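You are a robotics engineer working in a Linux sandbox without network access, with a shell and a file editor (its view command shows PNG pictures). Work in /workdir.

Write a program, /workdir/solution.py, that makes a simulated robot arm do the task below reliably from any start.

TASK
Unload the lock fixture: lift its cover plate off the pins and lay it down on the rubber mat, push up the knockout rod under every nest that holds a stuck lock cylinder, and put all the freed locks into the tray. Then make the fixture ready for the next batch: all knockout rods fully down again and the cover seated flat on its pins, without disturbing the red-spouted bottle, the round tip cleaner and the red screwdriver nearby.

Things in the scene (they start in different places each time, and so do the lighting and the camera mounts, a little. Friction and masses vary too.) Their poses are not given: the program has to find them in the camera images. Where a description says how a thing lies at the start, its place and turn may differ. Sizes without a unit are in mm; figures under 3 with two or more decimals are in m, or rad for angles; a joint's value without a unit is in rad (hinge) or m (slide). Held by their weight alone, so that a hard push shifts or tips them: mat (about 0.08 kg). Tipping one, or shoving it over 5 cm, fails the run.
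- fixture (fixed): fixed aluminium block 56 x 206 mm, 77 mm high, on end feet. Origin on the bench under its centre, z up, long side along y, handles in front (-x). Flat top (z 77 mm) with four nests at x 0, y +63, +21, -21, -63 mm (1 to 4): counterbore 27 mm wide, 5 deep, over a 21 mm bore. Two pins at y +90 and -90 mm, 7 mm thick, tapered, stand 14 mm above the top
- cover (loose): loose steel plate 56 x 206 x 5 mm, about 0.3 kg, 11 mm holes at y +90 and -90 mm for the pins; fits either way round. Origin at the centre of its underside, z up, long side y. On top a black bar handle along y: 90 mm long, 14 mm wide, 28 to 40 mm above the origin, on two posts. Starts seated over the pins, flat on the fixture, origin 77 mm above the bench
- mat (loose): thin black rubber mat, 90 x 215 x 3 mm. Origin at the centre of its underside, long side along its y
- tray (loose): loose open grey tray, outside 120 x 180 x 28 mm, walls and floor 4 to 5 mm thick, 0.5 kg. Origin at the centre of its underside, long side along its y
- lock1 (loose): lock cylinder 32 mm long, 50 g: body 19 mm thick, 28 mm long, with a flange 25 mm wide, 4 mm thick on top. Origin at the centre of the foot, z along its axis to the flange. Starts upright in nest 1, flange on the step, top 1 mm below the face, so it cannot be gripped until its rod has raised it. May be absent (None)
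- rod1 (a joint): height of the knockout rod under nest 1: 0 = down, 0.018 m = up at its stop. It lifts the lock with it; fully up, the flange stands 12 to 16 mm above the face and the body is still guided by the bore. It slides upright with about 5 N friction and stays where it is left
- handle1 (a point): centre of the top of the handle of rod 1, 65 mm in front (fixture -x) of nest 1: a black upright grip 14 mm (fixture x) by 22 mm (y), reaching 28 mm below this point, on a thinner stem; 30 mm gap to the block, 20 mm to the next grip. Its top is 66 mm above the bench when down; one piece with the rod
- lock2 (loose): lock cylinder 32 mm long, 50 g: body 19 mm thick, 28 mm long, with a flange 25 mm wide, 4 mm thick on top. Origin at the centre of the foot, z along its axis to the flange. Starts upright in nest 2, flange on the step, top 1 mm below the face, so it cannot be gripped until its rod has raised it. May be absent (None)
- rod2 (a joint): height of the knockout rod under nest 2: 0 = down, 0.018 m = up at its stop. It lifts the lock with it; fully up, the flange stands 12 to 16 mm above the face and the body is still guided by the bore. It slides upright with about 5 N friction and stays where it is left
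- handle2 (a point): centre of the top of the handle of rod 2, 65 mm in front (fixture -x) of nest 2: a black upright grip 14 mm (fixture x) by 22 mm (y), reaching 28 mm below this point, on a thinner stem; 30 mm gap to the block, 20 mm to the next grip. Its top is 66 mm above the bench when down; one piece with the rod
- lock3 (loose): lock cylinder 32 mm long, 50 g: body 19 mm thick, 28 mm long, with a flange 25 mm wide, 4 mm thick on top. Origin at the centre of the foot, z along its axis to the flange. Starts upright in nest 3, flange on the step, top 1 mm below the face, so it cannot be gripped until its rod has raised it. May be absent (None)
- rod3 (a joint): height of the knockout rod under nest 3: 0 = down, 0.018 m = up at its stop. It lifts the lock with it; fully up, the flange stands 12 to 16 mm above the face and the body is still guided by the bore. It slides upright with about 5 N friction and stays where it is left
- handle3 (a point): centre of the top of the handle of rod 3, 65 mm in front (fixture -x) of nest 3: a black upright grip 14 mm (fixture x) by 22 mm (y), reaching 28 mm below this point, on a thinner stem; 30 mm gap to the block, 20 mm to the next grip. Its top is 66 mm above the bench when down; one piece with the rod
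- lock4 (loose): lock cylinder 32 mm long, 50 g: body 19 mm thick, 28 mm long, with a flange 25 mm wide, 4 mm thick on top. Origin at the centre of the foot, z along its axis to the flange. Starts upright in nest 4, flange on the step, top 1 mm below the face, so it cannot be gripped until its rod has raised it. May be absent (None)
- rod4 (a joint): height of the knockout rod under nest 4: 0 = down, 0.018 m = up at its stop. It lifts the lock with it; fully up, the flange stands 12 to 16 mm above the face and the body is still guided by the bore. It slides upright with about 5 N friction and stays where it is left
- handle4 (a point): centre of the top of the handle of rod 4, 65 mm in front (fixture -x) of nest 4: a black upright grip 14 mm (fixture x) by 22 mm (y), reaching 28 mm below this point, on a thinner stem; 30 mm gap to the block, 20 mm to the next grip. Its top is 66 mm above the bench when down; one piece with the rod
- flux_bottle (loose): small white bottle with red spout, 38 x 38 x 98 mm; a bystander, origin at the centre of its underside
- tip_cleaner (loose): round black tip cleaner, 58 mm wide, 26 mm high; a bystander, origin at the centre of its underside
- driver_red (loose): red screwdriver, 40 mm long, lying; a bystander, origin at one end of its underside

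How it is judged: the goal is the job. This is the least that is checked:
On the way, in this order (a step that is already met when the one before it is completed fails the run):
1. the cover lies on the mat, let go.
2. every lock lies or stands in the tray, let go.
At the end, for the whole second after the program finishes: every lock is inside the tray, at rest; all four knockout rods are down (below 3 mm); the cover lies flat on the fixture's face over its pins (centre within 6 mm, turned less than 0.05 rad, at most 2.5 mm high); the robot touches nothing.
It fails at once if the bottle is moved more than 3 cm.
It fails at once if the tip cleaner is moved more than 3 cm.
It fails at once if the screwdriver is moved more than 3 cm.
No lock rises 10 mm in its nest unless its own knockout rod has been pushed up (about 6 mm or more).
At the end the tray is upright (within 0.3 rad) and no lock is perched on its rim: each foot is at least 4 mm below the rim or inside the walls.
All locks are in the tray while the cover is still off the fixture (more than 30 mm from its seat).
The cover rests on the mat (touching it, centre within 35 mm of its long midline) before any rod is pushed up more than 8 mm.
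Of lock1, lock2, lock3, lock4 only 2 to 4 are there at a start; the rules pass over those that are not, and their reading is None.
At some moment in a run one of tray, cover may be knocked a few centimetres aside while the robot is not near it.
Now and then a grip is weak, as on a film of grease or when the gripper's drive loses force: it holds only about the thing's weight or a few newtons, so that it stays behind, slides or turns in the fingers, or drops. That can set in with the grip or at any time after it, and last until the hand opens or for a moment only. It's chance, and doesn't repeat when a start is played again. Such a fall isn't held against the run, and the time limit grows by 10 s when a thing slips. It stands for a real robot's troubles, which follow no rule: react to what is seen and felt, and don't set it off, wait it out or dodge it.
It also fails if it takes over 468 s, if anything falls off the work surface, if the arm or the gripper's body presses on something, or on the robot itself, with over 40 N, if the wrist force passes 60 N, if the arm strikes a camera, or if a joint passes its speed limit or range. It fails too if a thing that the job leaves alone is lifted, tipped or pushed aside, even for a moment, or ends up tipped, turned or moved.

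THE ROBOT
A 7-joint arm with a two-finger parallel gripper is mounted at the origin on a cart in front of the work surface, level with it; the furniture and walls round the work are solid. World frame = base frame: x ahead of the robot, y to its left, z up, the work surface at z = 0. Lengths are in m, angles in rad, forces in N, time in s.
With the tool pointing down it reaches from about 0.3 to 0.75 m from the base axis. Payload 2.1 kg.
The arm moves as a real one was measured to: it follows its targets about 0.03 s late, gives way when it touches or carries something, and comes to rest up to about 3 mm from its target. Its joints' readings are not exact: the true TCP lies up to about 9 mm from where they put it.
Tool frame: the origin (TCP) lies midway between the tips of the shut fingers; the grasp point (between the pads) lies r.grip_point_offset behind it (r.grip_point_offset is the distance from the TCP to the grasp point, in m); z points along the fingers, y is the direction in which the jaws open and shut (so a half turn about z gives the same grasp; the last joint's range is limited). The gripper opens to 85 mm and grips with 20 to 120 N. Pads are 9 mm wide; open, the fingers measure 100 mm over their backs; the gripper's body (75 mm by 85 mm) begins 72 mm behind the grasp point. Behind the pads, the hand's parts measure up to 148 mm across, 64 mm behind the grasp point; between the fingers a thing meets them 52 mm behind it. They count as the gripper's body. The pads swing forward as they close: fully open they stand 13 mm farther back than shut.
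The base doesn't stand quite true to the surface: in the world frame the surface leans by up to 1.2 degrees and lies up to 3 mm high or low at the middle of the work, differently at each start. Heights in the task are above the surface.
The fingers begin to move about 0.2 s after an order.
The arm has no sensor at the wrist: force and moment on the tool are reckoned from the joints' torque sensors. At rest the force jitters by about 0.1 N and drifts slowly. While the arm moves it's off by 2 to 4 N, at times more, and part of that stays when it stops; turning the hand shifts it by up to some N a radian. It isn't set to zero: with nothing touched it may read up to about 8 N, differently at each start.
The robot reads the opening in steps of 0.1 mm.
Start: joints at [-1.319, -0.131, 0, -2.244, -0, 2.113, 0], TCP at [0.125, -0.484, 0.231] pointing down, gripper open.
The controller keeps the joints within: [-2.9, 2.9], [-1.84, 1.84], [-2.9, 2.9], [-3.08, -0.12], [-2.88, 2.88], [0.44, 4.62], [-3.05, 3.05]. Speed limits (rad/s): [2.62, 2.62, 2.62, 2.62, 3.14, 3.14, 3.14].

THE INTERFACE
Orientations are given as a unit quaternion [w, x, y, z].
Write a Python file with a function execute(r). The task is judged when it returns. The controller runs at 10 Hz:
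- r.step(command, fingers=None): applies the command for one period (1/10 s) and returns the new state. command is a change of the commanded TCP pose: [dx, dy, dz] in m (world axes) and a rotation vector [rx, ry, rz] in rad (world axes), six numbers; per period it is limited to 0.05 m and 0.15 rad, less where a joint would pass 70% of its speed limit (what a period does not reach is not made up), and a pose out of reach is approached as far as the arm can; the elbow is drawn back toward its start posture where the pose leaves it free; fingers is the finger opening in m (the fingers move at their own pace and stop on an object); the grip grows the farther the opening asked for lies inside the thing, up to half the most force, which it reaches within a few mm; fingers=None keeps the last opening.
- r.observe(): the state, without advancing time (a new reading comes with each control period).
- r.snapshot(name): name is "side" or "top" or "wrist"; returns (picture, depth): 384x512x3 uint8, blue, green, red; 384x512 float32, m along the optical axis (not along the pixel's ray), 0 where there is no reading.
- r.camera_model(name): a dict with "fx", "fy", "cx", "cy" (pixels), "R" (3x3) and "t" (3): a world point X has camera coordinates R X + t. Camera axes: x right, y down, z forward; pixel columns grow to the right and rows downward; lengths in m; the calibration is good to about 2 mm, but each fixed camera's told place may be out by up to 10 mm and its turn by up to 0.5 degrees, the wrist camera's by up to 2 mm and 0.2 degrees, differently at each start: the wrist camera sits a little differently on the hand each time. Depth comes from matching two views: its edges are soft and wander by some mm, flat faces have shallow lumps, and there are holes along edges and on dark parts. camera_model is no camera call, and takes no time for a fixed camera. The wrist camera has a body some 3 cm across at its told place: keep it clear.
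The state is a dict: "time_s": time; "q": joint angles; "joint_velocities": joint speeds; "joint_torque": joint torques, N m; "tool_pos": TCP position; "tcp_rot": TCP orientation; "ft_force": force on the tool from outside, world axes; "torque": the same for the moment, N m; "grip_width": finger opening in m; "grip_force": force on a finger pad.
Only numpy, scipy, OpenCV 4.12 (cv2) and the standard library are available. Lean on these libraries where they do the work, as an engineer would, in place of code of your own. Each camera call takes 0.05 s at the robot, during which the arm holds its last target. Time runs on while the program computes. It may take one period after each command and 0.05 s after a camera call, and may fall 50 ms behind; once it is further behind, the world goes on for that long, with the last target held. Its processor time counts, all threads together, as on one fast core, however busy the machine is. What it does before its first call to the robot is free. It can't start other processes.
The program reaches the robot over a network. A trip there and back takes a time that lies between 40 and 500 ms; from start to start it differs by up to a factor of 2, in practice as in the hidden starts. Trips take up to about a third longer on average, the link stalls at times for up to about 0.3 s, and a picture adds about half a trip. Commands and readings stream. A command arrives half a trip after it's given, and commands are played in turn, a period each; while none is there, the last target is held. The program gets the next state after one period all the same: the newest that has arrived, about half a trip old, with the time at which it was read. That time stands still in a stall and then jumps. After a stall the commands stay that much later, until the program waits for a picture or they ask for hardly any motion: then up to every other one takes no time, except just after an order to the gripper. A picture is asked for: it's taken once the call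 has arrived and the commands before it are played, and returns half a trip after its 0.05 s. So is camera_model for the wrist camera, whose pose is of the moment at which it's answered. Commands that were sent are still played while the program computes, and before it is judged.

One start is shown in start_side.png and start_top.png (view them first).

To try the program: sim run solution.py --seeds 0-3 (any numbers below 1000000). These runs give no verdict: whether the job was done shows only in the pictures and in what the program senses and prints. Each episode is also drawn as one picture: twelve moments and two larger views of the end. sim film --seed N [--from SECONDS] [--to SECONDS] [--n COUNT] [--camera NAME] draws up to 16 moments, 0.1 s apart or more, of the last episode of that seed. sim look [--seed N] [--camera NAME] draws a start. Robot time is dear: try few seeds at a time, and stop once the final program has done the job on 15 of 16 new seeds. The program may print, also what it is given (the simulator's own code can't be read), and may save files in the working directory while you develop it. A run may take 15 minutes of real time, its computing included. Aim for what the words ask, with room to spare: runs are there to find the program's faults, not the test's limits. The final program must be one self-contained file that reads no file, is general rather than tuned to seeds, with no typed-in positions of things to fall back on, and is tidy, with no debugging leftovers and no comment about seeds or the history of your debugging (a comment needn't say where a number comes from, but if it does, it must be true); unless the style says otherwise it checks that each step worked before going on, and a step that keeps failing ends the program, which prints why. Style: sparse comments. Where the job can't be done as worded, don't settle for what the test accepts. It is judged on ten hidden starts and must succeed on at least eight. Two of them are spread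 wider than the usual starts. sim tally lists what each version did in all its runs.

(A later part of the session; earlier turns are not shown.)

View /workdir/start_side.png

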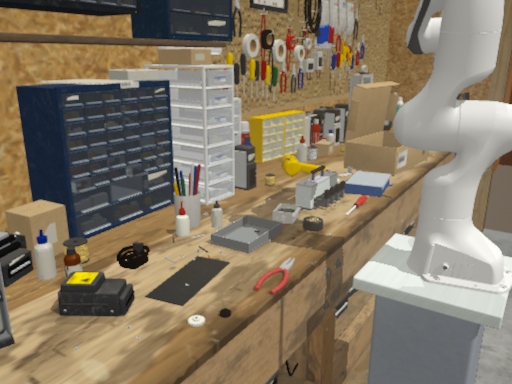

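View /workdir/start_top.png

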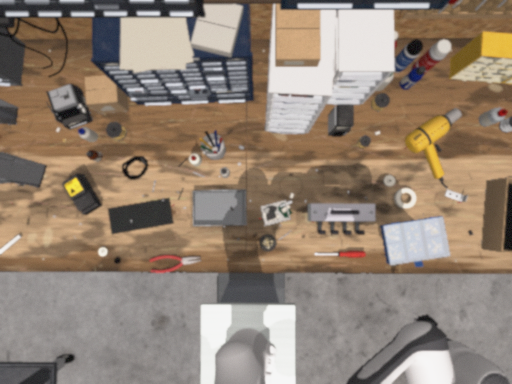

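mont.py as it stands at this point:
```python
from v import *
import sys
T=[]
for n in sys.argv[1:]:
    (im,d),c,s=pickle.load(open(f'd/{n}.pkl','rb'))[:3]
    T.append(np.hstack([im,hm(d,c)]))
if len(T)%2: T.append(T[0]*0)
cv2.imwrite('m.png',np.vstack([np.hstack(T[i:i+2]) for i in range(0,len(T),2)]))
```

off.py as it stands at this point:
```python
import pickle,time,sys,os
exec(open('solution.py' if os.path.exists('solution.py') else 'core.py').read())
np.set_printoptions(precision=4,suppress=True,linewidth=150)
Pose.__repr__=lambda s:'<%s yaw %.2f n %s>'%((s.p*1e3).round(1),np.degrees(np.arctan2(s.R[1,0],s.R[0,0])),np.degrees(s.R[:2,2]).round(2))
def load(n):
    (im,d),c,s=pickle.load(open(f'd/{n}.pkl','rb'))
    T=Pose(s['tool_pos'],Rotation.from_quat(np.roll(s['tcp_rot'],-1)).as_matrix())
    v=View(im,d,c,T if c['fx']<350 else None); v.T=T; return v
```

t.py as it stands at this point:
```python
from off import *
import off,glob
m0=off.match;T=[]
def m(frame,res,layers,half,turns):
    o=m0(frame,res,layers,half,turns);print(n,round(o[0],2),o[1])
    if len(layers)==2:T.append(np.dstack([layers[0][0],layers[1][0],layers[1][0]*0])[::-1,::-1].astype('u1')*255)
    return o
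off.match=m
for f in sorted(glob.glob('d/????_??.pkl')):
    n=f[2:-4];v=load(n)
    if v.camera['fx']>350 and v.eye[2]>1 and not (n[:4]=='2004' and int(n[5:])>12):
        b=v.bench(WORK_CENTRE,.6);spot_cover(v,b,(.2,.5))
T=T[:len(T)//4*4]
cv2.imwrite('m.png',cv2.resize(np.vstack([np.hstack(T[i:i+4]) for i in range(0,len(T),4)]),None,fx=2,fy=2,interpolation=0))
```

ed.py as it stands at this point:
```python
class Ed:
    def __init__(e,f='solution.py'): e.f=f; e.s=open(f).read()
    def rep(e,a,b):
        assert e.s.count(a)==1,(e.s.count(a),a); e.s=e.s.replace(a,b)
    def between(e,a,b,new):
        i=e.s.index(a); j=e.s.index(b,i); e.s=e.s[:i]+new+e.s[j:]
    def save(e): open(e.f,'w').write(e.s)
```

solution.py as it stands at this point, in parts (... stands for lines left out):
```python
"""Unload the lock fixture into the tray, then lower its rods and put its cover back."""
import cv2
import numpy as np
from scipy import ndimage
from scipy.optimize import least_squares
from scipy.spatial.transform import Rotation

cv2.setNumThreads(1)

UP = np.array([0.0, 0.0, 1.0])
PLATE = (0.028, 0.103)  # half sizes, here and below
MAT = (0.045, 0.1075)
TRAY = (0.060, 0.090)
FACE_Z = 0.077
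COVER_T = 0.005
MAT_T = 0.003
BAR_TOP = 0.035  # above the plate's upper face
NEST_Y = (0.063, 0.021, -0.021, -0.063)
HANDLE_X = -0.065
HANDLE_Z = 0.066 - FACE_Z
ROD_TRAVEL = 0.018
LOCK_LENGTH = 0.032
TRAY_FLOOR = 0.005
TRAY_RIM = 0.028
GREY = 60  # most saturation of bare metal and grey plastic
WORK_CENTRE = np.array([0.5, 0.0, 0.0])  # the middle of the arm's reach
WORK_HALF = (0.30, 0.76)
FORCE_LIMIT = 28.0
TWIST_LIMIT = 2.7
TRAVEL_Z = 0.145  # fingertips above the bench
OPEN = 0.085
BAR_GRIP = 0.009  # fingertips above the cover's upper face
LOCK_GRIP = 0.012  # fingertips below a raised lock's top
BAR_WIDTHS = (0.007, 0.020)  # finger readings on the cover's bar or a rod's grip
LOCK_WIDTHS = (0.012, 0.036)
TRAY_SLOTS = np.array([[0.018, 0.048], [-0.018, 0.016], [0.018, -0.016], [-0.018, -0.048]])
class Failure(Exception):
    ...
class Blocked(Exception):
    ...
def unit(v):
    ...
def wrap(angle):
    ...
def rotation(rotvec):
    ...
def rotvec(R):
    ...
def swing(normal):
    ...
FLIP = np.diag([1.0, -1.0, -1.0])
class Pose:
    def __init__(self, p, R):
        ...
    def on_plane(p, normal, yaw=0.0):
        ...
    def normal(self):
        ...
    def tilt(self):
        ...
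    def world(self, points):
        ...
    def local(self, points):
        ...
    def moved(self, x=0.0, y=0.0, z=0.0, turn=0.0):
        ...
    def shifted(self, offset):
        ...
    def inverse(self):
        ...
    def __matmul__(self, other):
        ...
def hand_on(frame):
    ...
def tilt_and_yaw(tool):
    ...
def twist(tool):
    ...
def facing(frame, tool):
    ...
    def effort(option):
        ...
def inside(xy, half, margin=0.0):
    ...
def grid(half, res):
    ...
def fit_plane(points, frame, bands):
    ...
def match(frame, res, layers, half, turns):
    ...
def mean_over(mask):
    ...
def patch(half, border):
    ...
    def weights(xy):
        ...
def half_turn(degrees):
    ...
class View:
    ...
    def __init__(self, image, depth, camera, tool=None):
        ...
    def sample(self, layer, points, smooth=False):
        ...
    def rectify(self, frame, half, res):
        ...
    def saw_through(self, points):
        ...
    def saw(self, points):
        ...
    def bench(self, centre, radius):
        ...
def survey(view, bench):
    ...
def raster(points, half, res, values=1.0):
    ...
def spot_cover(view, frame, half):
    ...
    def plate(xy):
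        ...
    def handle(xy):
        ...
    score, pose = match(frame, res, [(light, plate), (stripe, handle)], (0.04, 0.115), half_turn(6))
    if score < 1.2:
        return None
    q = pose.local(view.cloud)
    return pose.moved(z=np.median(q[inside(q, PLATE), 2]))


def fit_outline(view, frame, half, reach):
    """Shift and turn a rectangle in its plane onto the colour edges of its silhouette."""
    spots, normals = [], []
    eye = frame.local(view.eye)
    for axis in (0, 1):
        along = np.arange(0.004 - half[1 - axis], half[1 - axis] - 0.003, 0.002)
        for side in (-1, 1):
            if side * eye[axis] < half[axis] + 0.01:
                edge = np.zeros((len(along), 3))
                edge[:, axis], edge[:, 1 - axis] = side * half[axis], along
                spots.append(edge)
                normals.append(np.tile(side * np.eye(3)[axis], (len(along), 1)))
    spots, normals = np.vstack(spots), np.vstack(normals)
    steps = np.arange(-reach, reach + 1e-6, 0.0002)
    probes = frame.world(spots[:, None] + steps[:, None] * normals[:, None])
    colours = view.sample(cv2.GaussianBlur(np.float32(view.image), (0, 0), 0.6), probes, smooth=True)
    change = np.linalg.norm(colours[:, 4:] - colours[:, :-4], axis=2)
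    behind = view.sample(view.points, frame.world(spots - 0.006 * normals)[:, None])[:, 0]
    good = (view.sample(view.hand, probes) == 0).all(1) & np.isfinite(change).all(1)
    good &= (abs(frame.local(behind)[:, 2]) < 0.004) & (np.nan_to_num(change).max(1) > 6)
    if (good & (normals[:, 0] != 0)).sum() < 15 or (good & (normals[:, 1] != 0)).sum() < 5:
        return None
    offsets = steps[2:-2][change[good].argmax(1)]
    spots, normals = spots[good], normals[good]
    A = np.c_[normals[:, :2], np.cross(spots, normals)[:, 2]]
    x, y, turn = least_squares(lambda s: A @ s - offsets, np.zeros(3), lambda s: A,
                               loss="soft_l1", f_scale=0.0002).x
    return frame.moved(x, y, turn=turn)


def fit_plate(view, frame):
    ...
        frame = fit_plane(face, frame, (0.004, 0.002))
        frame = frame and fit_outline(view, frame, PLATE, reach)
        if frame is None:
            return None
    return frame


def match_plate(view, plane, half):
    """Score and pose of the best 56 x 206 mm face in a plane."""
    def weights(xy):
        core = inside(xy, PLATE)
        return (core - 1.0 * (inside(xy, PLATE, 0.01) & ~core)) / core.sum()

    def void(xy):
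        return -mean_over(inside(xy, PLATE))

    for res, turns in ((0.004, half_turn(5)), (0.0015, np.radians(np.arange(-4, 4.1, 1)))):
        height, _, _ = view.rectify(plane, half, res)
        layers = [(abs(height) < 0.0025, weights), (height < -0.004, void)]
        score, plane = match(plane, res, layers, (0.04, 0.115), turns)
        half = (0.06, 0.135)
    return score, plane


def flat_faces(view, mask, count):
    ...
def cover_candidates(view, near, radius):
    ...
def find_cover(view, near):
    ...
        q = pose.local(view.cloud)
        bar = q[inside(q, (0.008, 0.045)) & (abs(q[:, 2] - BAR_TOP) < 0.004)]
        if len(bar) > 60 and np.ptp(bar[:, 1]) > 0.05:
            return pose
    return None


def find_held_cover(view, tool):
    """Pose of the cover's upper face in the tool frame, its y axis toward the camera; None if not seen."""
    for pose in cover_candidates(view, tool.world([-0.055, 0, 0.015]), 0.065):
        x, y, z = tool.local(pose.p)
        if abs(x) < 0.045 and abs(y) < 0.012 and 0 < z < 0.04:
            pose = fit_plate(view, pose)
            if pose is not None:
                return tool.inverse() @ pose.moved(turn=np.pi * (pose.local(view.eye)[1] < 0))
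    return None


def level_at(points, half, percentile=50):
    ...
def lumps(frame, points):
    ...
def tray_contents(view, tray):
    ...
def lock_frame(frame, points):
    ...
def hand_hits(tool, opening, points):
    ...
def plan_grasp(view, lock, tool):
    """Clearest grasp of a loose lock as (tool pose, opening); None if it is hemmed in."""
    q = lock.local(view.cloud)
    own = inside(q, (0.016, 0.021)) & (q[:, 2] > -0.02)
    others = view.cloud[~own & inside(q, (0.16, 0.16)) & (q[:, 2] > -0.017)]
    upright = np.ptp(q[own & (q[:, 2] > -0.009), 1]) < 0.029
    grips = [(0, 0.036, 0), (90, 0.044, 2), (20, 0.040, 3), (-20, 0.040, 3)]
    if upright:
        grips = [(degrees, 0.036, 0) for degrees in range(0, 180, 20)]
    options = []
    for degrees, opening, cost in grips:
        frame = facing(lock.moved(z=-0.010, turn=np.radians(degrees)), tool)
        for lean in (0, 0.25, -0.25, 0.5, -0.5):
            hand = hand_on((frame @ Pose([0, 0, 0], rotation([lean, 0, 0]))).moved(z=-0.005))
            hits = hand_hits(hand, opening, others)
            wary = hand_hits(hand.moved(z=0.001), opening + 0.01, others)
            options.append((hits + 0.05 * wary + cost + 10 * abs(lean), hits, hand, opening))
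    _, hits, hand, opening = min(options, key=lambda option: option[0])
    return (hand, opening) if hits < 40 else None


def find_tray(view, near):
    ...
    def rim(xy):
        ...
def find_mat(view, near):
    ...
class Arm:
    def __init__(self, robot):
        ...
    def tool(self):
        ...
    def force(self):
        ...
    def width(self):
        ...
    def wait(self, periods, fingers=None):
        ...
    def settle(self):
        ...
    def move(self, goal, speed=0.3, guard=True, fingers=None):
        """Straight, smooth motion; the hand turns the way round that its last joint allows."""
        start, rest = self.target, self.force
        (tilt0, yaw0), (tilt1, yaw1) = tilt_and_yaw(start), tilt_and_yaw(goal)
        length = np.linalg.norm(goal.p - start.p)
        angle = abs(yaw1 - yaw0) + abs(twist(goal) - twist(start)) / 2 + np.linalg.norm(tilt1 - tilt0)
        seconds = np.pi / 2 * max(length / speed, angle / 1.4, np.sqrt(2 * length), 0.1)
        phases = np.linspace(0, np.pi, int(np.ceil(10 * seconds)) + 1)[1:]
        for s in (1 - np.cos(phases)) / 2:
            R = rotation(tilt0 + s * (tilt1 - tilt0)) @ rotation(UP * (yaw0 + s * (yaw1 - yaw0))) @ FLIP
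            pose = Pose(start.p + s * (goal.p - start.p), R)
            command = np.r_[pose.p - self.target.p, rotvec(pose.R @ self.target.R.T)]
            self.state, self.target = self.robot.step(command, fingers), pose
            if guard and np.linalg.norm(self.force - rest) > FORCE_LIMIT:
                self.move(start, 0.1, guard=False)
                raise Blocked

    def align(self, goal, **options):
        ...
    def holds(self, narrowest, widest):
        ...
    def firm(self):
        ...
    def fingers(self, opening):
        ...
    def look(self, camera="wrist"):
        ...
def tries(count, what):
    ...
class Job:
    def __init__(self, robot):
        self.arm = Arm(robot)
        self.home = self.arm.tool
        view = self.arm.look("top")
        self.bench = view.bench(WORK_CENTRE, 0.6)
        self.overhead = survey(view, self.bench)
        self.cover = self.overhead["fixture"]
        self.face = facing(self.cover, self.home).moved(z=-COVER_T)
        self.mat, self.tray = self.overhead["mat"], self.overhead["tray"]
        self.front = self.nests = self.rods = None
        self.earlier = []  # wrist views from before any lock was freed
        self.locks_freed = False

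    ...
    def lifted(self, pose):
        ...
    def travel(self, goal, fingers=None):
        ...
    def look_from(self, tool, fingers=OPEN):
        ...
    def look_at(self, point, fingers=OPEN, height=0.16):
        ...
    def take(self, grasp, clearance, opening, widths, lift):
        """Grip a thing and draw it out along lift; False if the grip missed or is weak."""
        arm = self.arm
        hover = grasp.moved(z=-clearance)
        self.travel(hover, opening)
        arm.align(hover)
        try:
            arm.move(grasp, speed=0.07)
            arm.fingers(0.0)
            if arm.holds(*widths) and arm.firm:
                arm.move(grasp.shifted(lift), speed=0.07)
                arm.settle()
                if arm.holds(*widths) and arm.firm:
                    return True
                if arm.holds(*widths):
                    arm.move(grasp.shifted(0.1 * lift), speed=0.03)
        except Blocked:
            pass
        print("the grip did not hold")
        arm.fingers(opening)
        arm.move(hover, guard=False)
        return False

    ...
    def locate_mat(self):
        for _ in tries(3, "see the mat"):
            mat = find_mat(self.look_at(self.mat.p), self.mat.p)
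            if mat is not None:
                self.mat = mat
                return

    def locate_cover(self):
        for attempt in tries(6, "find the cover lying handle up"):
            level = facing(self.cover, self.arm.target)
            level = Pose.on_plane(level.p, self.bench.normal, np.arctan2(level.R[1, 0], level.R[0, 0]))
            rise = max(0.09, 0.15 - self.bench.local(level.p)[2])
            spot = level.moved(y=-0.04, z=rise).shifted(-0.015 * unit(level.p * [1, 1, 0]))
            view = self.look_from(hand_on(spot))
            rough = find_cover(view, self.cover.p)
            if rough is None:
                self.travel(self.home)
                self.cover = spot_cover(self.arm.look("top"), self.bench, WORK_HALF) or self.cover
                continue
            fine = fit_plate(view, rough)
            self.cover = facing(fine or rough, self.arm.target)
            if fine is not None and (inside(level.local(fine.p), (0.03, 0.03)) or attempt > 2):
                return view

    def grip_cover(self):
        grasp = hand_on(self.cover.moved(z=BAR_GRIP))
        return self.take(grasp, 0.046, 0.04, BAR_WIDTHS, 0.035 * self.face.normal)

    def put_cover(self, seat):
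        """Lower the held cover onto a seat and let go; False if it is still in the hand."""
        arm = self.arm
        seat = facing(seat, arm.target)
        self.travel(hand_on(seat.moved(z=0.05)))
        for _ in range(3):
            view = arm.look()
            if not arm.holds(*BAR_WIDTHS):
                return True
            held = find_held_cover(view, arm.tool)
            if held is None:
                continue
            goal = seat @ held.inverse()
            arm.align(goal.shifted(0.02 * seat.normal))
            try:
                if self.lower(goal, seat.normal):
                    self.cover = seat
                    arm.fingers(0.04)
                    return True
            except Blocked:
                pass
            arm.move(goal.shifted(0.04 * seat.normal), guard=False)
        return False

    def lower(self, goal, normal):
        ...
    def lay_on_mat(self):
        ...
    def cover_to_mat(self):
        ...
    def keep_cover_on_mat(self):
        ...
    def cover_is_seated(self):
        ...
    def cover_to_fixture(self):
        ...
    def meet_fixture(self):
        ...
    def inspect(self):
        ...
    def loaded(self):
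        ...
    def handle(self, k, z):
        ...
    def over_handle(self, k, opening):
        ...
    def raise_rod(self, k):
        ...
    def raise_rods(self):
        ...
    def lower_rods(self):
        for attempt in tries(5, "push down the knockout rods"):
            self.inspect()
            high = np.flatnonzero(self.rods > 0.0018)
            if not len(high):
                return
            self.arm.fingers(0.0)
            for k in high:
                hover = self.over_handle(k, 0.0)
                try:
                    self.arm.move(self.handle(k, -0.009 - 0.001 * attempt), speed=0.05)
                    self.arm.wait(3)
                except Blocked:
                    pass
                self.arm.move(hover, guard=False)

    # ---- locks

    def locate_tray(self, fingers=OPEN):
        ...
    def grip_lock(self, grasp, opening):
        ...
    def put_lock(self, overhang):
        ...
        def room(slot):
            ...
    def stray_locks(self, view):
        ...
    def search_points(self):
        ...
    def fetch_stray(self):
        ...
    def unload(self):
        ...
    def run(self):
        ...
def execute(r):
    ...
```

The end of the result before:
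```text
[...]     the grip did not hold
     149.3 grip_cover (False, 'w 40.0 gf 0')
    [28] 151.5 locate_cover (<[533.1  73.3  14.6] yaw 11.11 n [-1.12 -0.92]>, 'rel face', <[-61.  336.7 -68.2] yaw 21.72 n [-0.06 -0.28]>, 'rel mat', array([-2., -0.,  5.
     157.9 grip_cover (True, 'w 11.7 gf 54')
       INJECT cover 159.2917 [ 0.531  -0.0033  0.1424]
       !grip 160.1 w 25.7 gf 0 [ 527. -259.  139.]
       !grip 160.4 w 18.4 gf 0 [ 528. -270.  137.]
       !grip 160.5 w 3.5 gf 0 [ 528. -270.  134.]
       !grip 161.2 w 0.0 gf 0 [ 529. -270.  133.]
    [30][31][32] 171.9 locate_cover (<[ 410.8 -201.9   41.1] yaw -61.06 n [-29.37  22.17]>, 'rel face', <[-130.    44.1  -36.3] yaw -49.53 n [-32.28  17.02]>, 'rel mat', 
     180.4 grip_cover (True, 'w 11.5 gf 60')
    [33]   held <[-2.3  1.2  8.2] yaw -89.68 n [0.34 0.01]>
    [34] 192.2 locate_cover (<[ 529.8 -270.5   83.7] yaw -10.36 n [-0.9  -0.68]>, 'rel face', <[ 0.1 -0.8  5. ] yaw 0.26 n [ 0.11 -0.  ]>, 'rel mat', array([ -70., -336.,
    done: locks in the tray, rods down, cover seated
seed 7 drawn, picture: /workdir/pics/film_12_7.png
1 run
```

```bash
cd /workdir; python3 mont.py 2004_{08,10,22,35} 5f7c_{17,18,23,32}; sim film --seed 3 --from 193 --to 195.2 --n 12 --camera side;  sim film --seed 7 --from 172 --to 180 --n 12 --camera side
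```

View /workdir/m.png

```text
picture: /workdir/pics/part_1_3.png
picture: /workdir/pics/part_2_7.png
```

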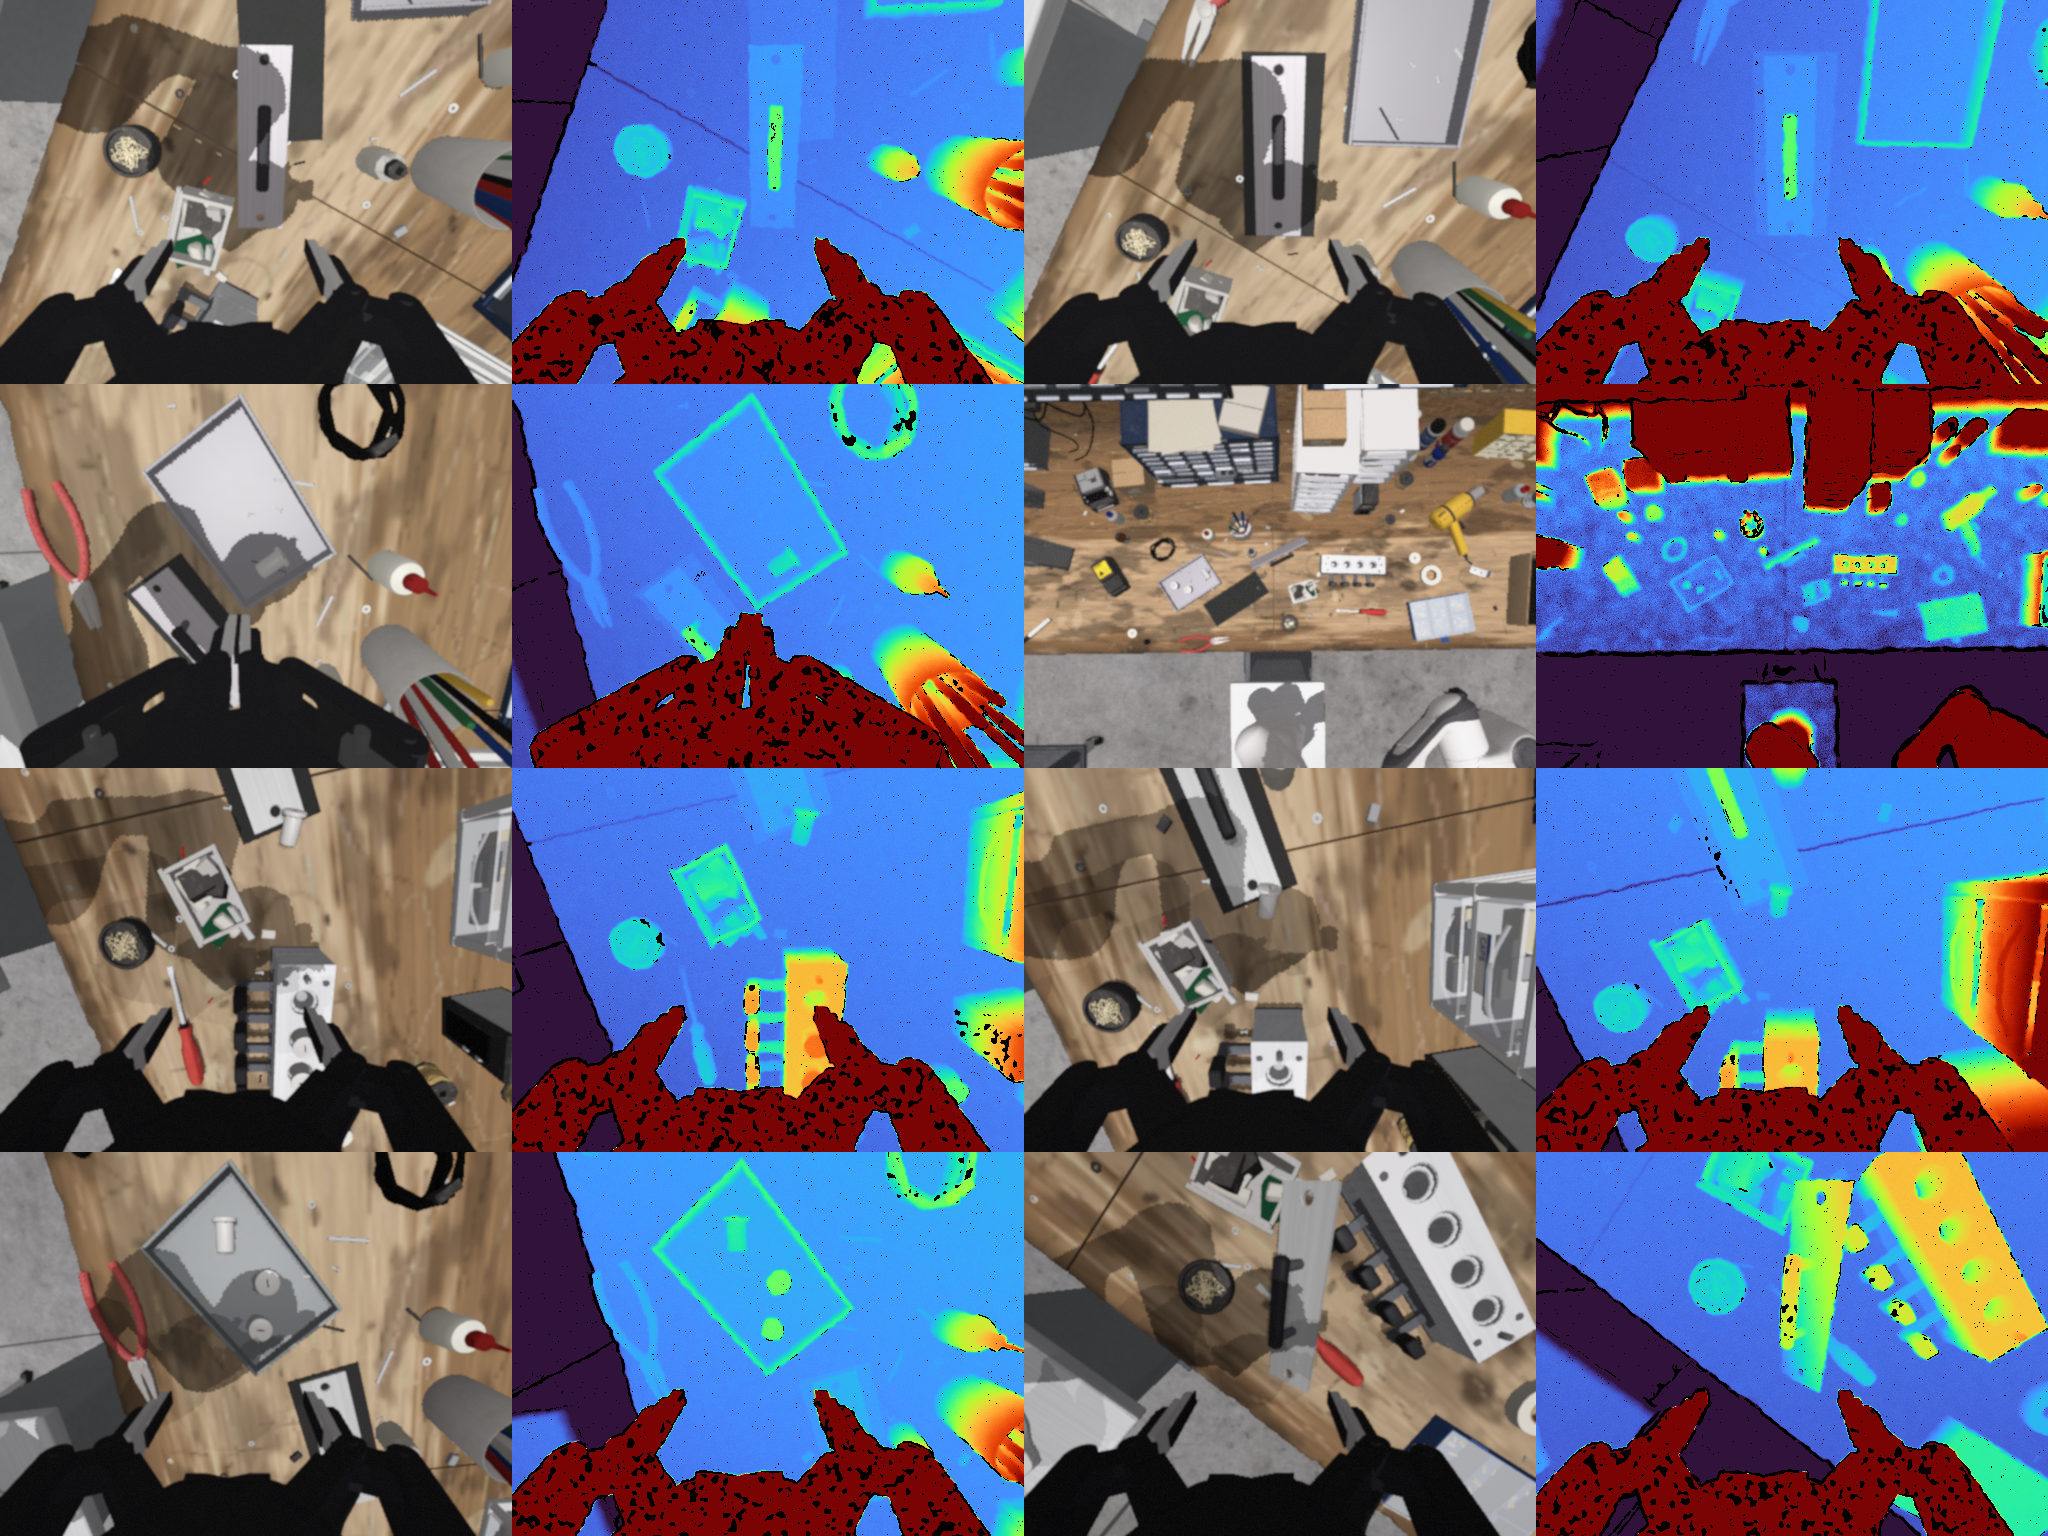

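```bash
cd /workdir; cat > t.py <<'E'
from off import *
for n in ['2004_10','2004_14']:
  v=load(n);near=np.array([.44,.14,.009])
  mask=v.metal&(np.linalg.norm(v.points-near,axis=2)<.18);print(mask.sum(),v.hsv[200,235],v.hsv[100,240])
  for pl in flat_faces(v,mask,4):
    s,pose=match_plate(v,pl,(.2,.2));q=pose.local(v.cloud)
    print(pl,s,pose,(inside(q, (0.008, 0.045)) & (abs(q[:, 2] - BAR_TOP) < 0.004)).sum())
E
python3 t.py; python3 - <<'E'
import pickle
for i in (29,30,32,33): print(pickle.load(open(f'/workdir/d/5f7c_{i}.pkl','rb'))[2]['q'].round(2))
E
```

View /workdir/pics/part_2_7.png

```text
24155 [165   8 122] [158   8 130]
<[445.8 299.1   6.8] yaw 0.03 n [-0.5   0.76]> 0.5985572338104248 <[608.4 316.7   8. ] yaw 32.02 n [-0.5   0.76]> 0
<[460.7 178.8   4.6] yaw -0.01 n [-0.61  0.43]> 0.591928243637085 <[627.1 236.1   6. ] yaw -3.01 n [-0.61  0.43]> 0
24043 [165   8 122] [158   8 130]
<[530.9 245.4   8.2] yaw 0.03 n [-0.42  0.71]> 0.7535721659660339 <[437.7 140.5   8.8] yaw 34.03 n [-0.42  0.71]> 884
<[415.6 239.    3.8] yaw 0.03 n [-0.62  0.25]> 0.6697573065757751 <[577.  165.8   5.9] yaw -54.97 n [-0.62  0.25]> 0
<[434.2 142.7  43.6] yaw -0.04 n [-1.42 -0.87]> 3.4540273127188907e-17 <[209.2 288.3  40.2] yaw -88.02 n [-1.42 -0.87]> 0
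[-0.31  0.25 -0.18 -2.03  0.08  2.29  1.22]
[-0.05  0.03  0.1  -2.28  0.02  2.33  1.41]
[-0.74 -0.27  0.19 -2.63  0.1   2.37  1.77]
[-0.98  0.3   0.53 -2.03 -0.19  2.29  1.4 ]
```

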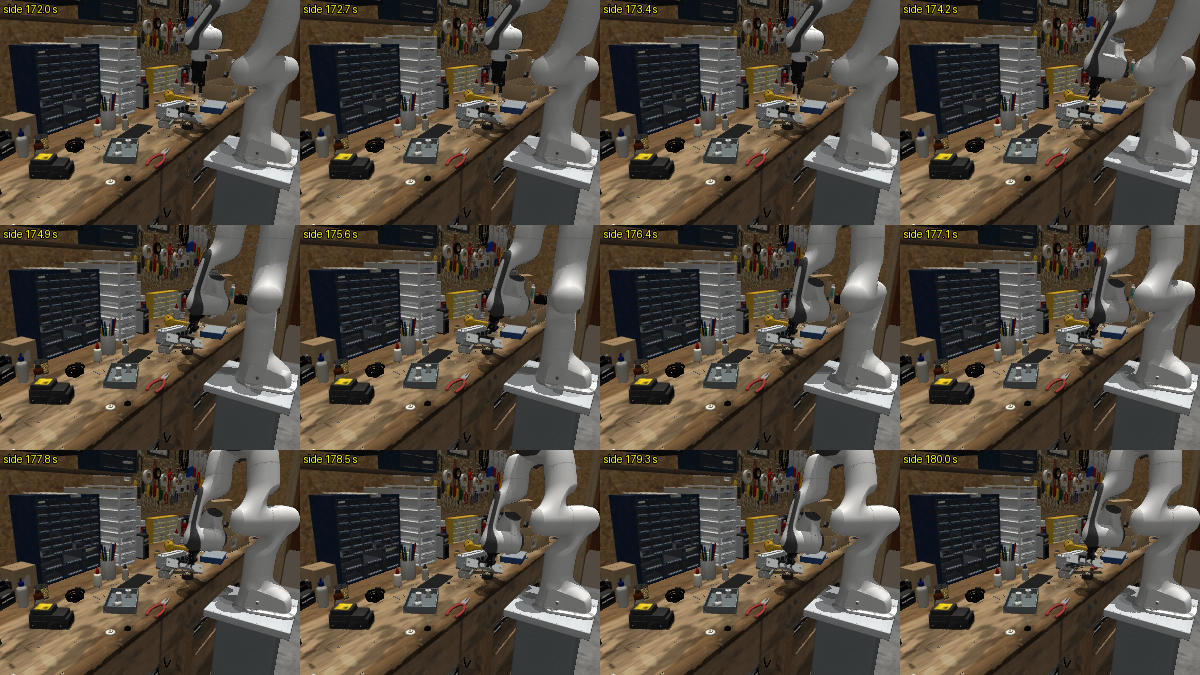

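```bash
cd /workdir; python3 - <<'E'
from ed import Ed
e=Ed()
e.between("def match_plate","def find_held_cover",'''def match_plate(view, plane, region):
    """Score and pose of the 56 x 206 mm rectangle that best fits a flat region of the picture."""
    def weights(xy):
        core = inside(xy, PLATE)
        return (core - 1.0 * (inside(xy, PLATE, 0.01) & ~core)) / core.sum()

    def void(xy):
        return -mean_over(inside(xy, PLATE))

    half = (0.2, 0.2)
    for res, turns in ((0.004, half_turn(5)), (0.0015, np.radians(np.arange(-4, 4.1, 1)))):
        height, _, _ = view.rectify(plane, half, res)
        on_face = view.sample(region, plane.world(grid(half, res))) > 0
        score, plane = match(plane, res, [(on_face, weights), (height < -0.004, void)], (0.04, 0.115), turns)
        half = (0.06, 0.135)
    return score, plane


def flat_regions(view, near, radius):
    """Connected flat regions of bare metal as (plane, pixel mask), the nearest first."""
    distance = np.linalg.norm(view.points - near, axis=2)
    free = view.metal & (distance < radius)
    roomy = cv2.erode(cv2.medianBlur(np.uint8(free), 3), np.ones((9, 9)), borderValue=0) & free
    seeds = 5 * np.argwhere(roomy[::5, ::5])
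    for row, col in sorted(seeds, key=lambda seed: distance[tuple(seed)]):
        window = np.s_[row - 4:row + 5, col - 4:col + 5]
        piece = view.points[window][free[window]].astype(float)
        if len(piece) < 60 or not free[row, col]:
            continue
        spreads, axes = np.linalg.eigh(np.cov(piece.T))
        if spreads[0] > 0.001 ** 2 or abs(axes[2, 0]) < 0.25:
            continue
        plane = Pose.on_plane(piece.mean(0), axes[:, 0] * np.sign(axes[2, 0]))
        apart = np.linalg.norm(view.points - view.points[row, col], axis=2)
        for reach in (0.012, 0.025, 0.06, 0.25):
            close = free & (apart < reach) & (abs((view.points - plane.p) @ plane.normal) < 0.002)
            labels, _ = ndimage.label(close)
            region = labels == np.bincount(labels[window].ravel(), close[window].ravel()).argmax()
            region &= close
            plane = fit_plane(view.points[region], plane, (0.002,)) or plane
        free &= ~region
        if region.sum() > 800:
            yield Pose(view.points[region].mean(0), plane.R), region


def cover_candidates(view, near, radius):
    for plane, region in islice(flat_regions(view, near, radius), 5):
        score, pose = match_plate(view, plane, region)
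        if score > 0.2:
            yield score, pose


def find_cover(view, near):
    """Rough pose of the cover's upper face, told from other flat things by its bar; None if not seen."""
    for _, pose in cover_candidates(view, near, 0.2):
        q = pose.local(view.cloud)
        bar = q[inside(q, (0.008, 0.045)) & (abs(q[:, 2] - BAR_TOP) < 0.004)]
        if len(bar) > 60 and np.ptp(bar[:, 1]) > 0.05:
            return pose
    return None


def find_tipped_cover(view, near):
    """Pose of the underside of a cover that lies on its side, x toward its upper edge; None if not seen."""
    for score, pose in cover_candidates(view, near, 0.16):
        if score > 0.45 and 0.6 < pose.tilt < 1.35 and abs(pose.R[2, 0]) > 0.5:
            return pose.moved(turn=np.pi * (pose.R[2, 0] < 0))
    return None


''')
e.rep("for pose in cover_candidates(view, tool.world([-0.055, 0, 0.015]), 0.065)","for _, pose in cover_candidates(view, tool.world([-0.065, 0, 0.012]), 0.08)")
e.rep('import cv2\n','from itertools import islice\n\nimport cv2\n')
e.rep("def fit_outline",'''def spot_ridge(view, before, bench):
    """Rough pose of a long, narrow, raised thing that is new in an overhead view; None if there is none."""
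    res, level = 0.004, bench.moved(z=0.035)
    now, then = (v.rectify(level, WORK_HALF, res)[0] for v in (view, before))
    risen = (now - then > 0.014) & (now < 0.1)
    score, pose = match(level, res, [(risen, patch((0.01, 0.095), 0.004))], (0.02, 0.1), half_turn(6))
    return pose if score > 0.15 else None


def fit_outline''')
e.rep("patch((0.01, 0.095), 0.004))], (0.02, 0.1)","lambda xy: mean_over(inside(xy, (0.008, 0.095))))], (0.01, 0.1)")
e.rep("score > 0.15 else","score > 0.45 else")
e.rep('''        view = self.arm.look("top")
        self.bench = view.bench(WORK_CENTRE, 0.6)
        self.overhead = survey(view, self.bench)''','''        self.first_view = self.arm.look("top")
        self.bench = self.first_view.bench(WORK_CENTRE, 0.6)
        self.overhead = survey(self.first_view, self.bench)''')
e.between("    def locate_cover","    def put_cover",'''    def levelled(self, pose):
        """Frame parallel to the bench with the same long axis, turned to suit the hand."""
        yaw = np.arctan2(pose.R[1, 1], pose.R[0, 1]) - np.pi / 2
        return facing(Pose.on_plane(pose.p, self.bench.normal, yaw), self.arm.target)

    def locate_cover(self):
        for attempt in tries(6, "find the cover lying handle up"):
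            level = self.levelled(self.cover)
            rise = max(0.09, 0.15 - self.bench.local(level.p)[2])
            spot = level.moved(y=-0.04, z=rise).shifted(-0.015 * unit(level.p * [1, 1, 0]))
            view = self.look_from(hand_on(spot))
            rough = find_cover(view, self.cover.p)
            if rough is None:
                self.seek_cover()
                continue
            fine = fit_plate(view, rough)
            self.cover = facing(fine or rough, self.arm.target)
            if attempt > 3 or (fine is not None and inside(level.local(fine.p), (0.03, 0.03))):
                return view

    def seek_cover(self):
        """Clear the overhead camera's view and look for the cover all over the bench."""
        self.travel(self.home)
        view = self.arm.look("top")
        spotted = spot_cover(view, self.bench, WORK_HALF)
        ridge = None if spotted else spot_ridge(view, self.first_view, self.bench)
        self.cover = spotted or ridge or self.cover
        if ridge:
            self.right_cover(ridge)

    def right_cover(self, ridge):
        """Tip a cover that lies on its side back onto its underside by a push at its upper edge."""
        level = self.levelled(ridge)
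        for side in sorted((-0.05, 0.05), key=lambda x: np.linalg.norm(level.moved(x).p)):
            underside = find_tipped_cover(self.look_from(hand_on(level.moved(side, -0.05, 0.13))), ridge.p)
            if underside is None:
                continue
            print("the cover lies on its side")
            edge = self.levelled(underside.moved(x=PLATE[0]))
            way = np.sign(edge.R[:, 0] @ underside.normal)
            self.travel(hand_on(edge.moved(-0.022 * way, 0, 0.02)), 0.0)
            with suppress(Blocked):
                self.arm.move(hand_on(edge.moved(-0.022 * way, 0, -0.012)), speed=0.05)
                self.arm.move(hand_on(edge.moved(0.055 * way, 0, -0.012)), speed=0.05)
            self.cover = edge.moved(0.06 * way, 0, -0.045)
            return

    def grip_cover(self):
        """Grip the bar; on a cover that leans, the hand leans only part of the way."""
        bar = self.cover.moved(z=BAR_TOP - 0.006)
        lean = swing(bar.normal)
        excess = lean * max(0.0, 1 - 0.35 / max(bar.tilt, 1e-6))
        bar = Pose(bar.p, rotation(-excess) @ bar.R)
        grasp = hand_on(bar.moved(z=BAR_GRIP - BAR_TOP + 0.006 + 0.02 * np.linalg.norm(excess)))
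        return self.take(grasp, 0.046, 0.04, BAR_WIDTHS, 0.035 * self.face.normal)

''')
e.rep("from itertools","from contextlib import suppress\nfrom itertools")
e.rep("+ np.linalg.norm(tilt1 - tilt0)","+ 3 * np.linalg.norm(tilt1 - tilt0)")
e.rep("(0, 0.25, -0.25, 0.5, -0.5)","(0, 0.2, -0.2, 0.4, -0.4)")
import re
# try/except Blocked: pass -> suppress
L=e.s.split('\n');out=[];i=0
while i<len(L):
    if L[i].strip()=='try:':
        ind=L[i][:-4];j=i+1
        while not L[j].startswith(ind+'except'): j+=1
        if L[j].strip()=='except Blocked:' and L[j+1].strip()=='pass':
            out+=[ind+'with suppress(Blocked):']+L[i+1:j];i=j+2;continue
    out.append(L[i]);i+=1
e.s='\n'.join(out)
e.rep('''        for attempt in tries(5, "push down the knockout rods"):
            self.inspect()
''','''        for attempt in tries(5, "push down the knockout rods"):
''')
e.rep('''                self.arm.move(hover, guard=False)

    # ---- locks''','''                self.arm.move(hover, guard=False)
            self.inspect()

    # ---- locks''')
e.save()
E
cat > t.py <<'E'
from off import *
import glob
for n,near in [('2004_10',[.44,.14,.009]),('2004_14',[.44,.14,.009]),('2004_08',[.48,.03,.009]),('5f7c_32',[.41,-.2,.04]),('a458_04',[.44,.132,0]),('a458_06',[.44,.132,0]),('ba81_04',[.63,-.2,.07]),('8b74_12',[.52,.0,0]),('8b74_27',[.53,.08,.01]),('ba81_07',[.63,-.2,.07])]:
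    t=time.time();v=load(n);c=find_cover(v,np.array(near));print(n,c,c and fit_plate(v,c),round(time.time()-t,2))
for n in 'a458_05 a458_12 a458_29 ba81_29 5f7c_33 dd23_05 2004_09'.split():
    t=time.time();v=load(n);print(n,find_held_cover(v,v.T),round(time.time()-t,2))
v0=load('2004_00');b=v0.bench(WORK_CENTRE,.6)
for n in ['2004_35','2004_11']: print(spot_cover(load(n),b,WORK_HALF),spot_ridge(load(n),v0,b))
E
python3 t.py
```

```text
2004_10 <[438.8 138.6   9.1] yaw 34.01 n [-1.28 -0.27]> <[438.7 139.1   9.1] yaw 33.91 n [-1.41 -0.35]> 1.53
2004_14 <[438.9 139.1   9.1] yaw 34.01 n [-1.16 -0.16]> <[438.7 139.    9.1] yaw 33.93 n [-1.42 -0.33]> 1.43
2004_08 <[480.2  34.8   9.1] yaw 29.99 n [-0.62 -1.55]> <[479.8  34.4   9.1] yaw 29.49 n [-0.6  -1.53]> 1.36
5f7c_32 <[ 411.8 -202.4   41.9] yaw -61.37 n [-29.37  22.13]> <[ 410.8 -201.9   41.1] yaw -61.01 n [-29.37  22.17]> 1.41
a458_04 None None 0.05
a458_06 <[446.7 122.4  13.2] yaw 5.99 n [ 0.39 -0.  ]> <[447.3 121.   13.3] yaw 5.84 n [0.62 0.03]> 1.27
ba81_04 <[ 626.7 -194.7   84.2] yaw -15.05 n [-0.7  -0.85]> <[ 627.7 -194.2   84.2] yaw -14.40 n [-0.72 -0.83]> 0.92
8b74_12 <[527.6  78.6  12.2] yaw -3.03 n [-0.37 -1.08]> <[527.9  78.9  12.3] yaw -3.14 n [-0.27 -1.05]> 0.92
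8b74_27 <[548.8  36.6  11.4] yaw -2.06 n [-0.24 -1.06]> <[549.   36.3  11.5] yaw -1.73 n [-0.19 -1.04]> 0.93
ba81_07 None None 4.34
a458_05 <[-0.4  1.9  9.8] yaw -89.88 n [-0.11 -0.12]> 1.05
a458_12 <[-1.1  0.5  9.6] yaw -89.89 n [0.07 2.42]> 1.13
a458_29 <[-0.6  1.9 10.4] yaw -89.94 n [-0.14  0.01]> 1.18
ba81_29 <[-1.4  0.2  9.6] yaw -89.99 n [0.21 0.06]> 1.02
5f7c_33 <[-2.3  1.2  8.2] yaw -89.70 n [0.34 0.  ]> 1.21
dd23_05 <[-0.8 -0.2 12. ] yaw -90.10 n [ 1.8 -0.1]> 1.11
2004_09 <[ 0.3 -0.   9.5] yaw -89.94 n [0.02 0.84]> 0.97
None <[591.4 -20.   34.2] yaw 24.00 n [-0.99  0.  ]>
<[411.9 208.    4. ] yaw 30.00 n [-0.99  0.  ]> <[403.4 220.   31. ] yaw 24.00 n [-0.99  0.  ]>
```

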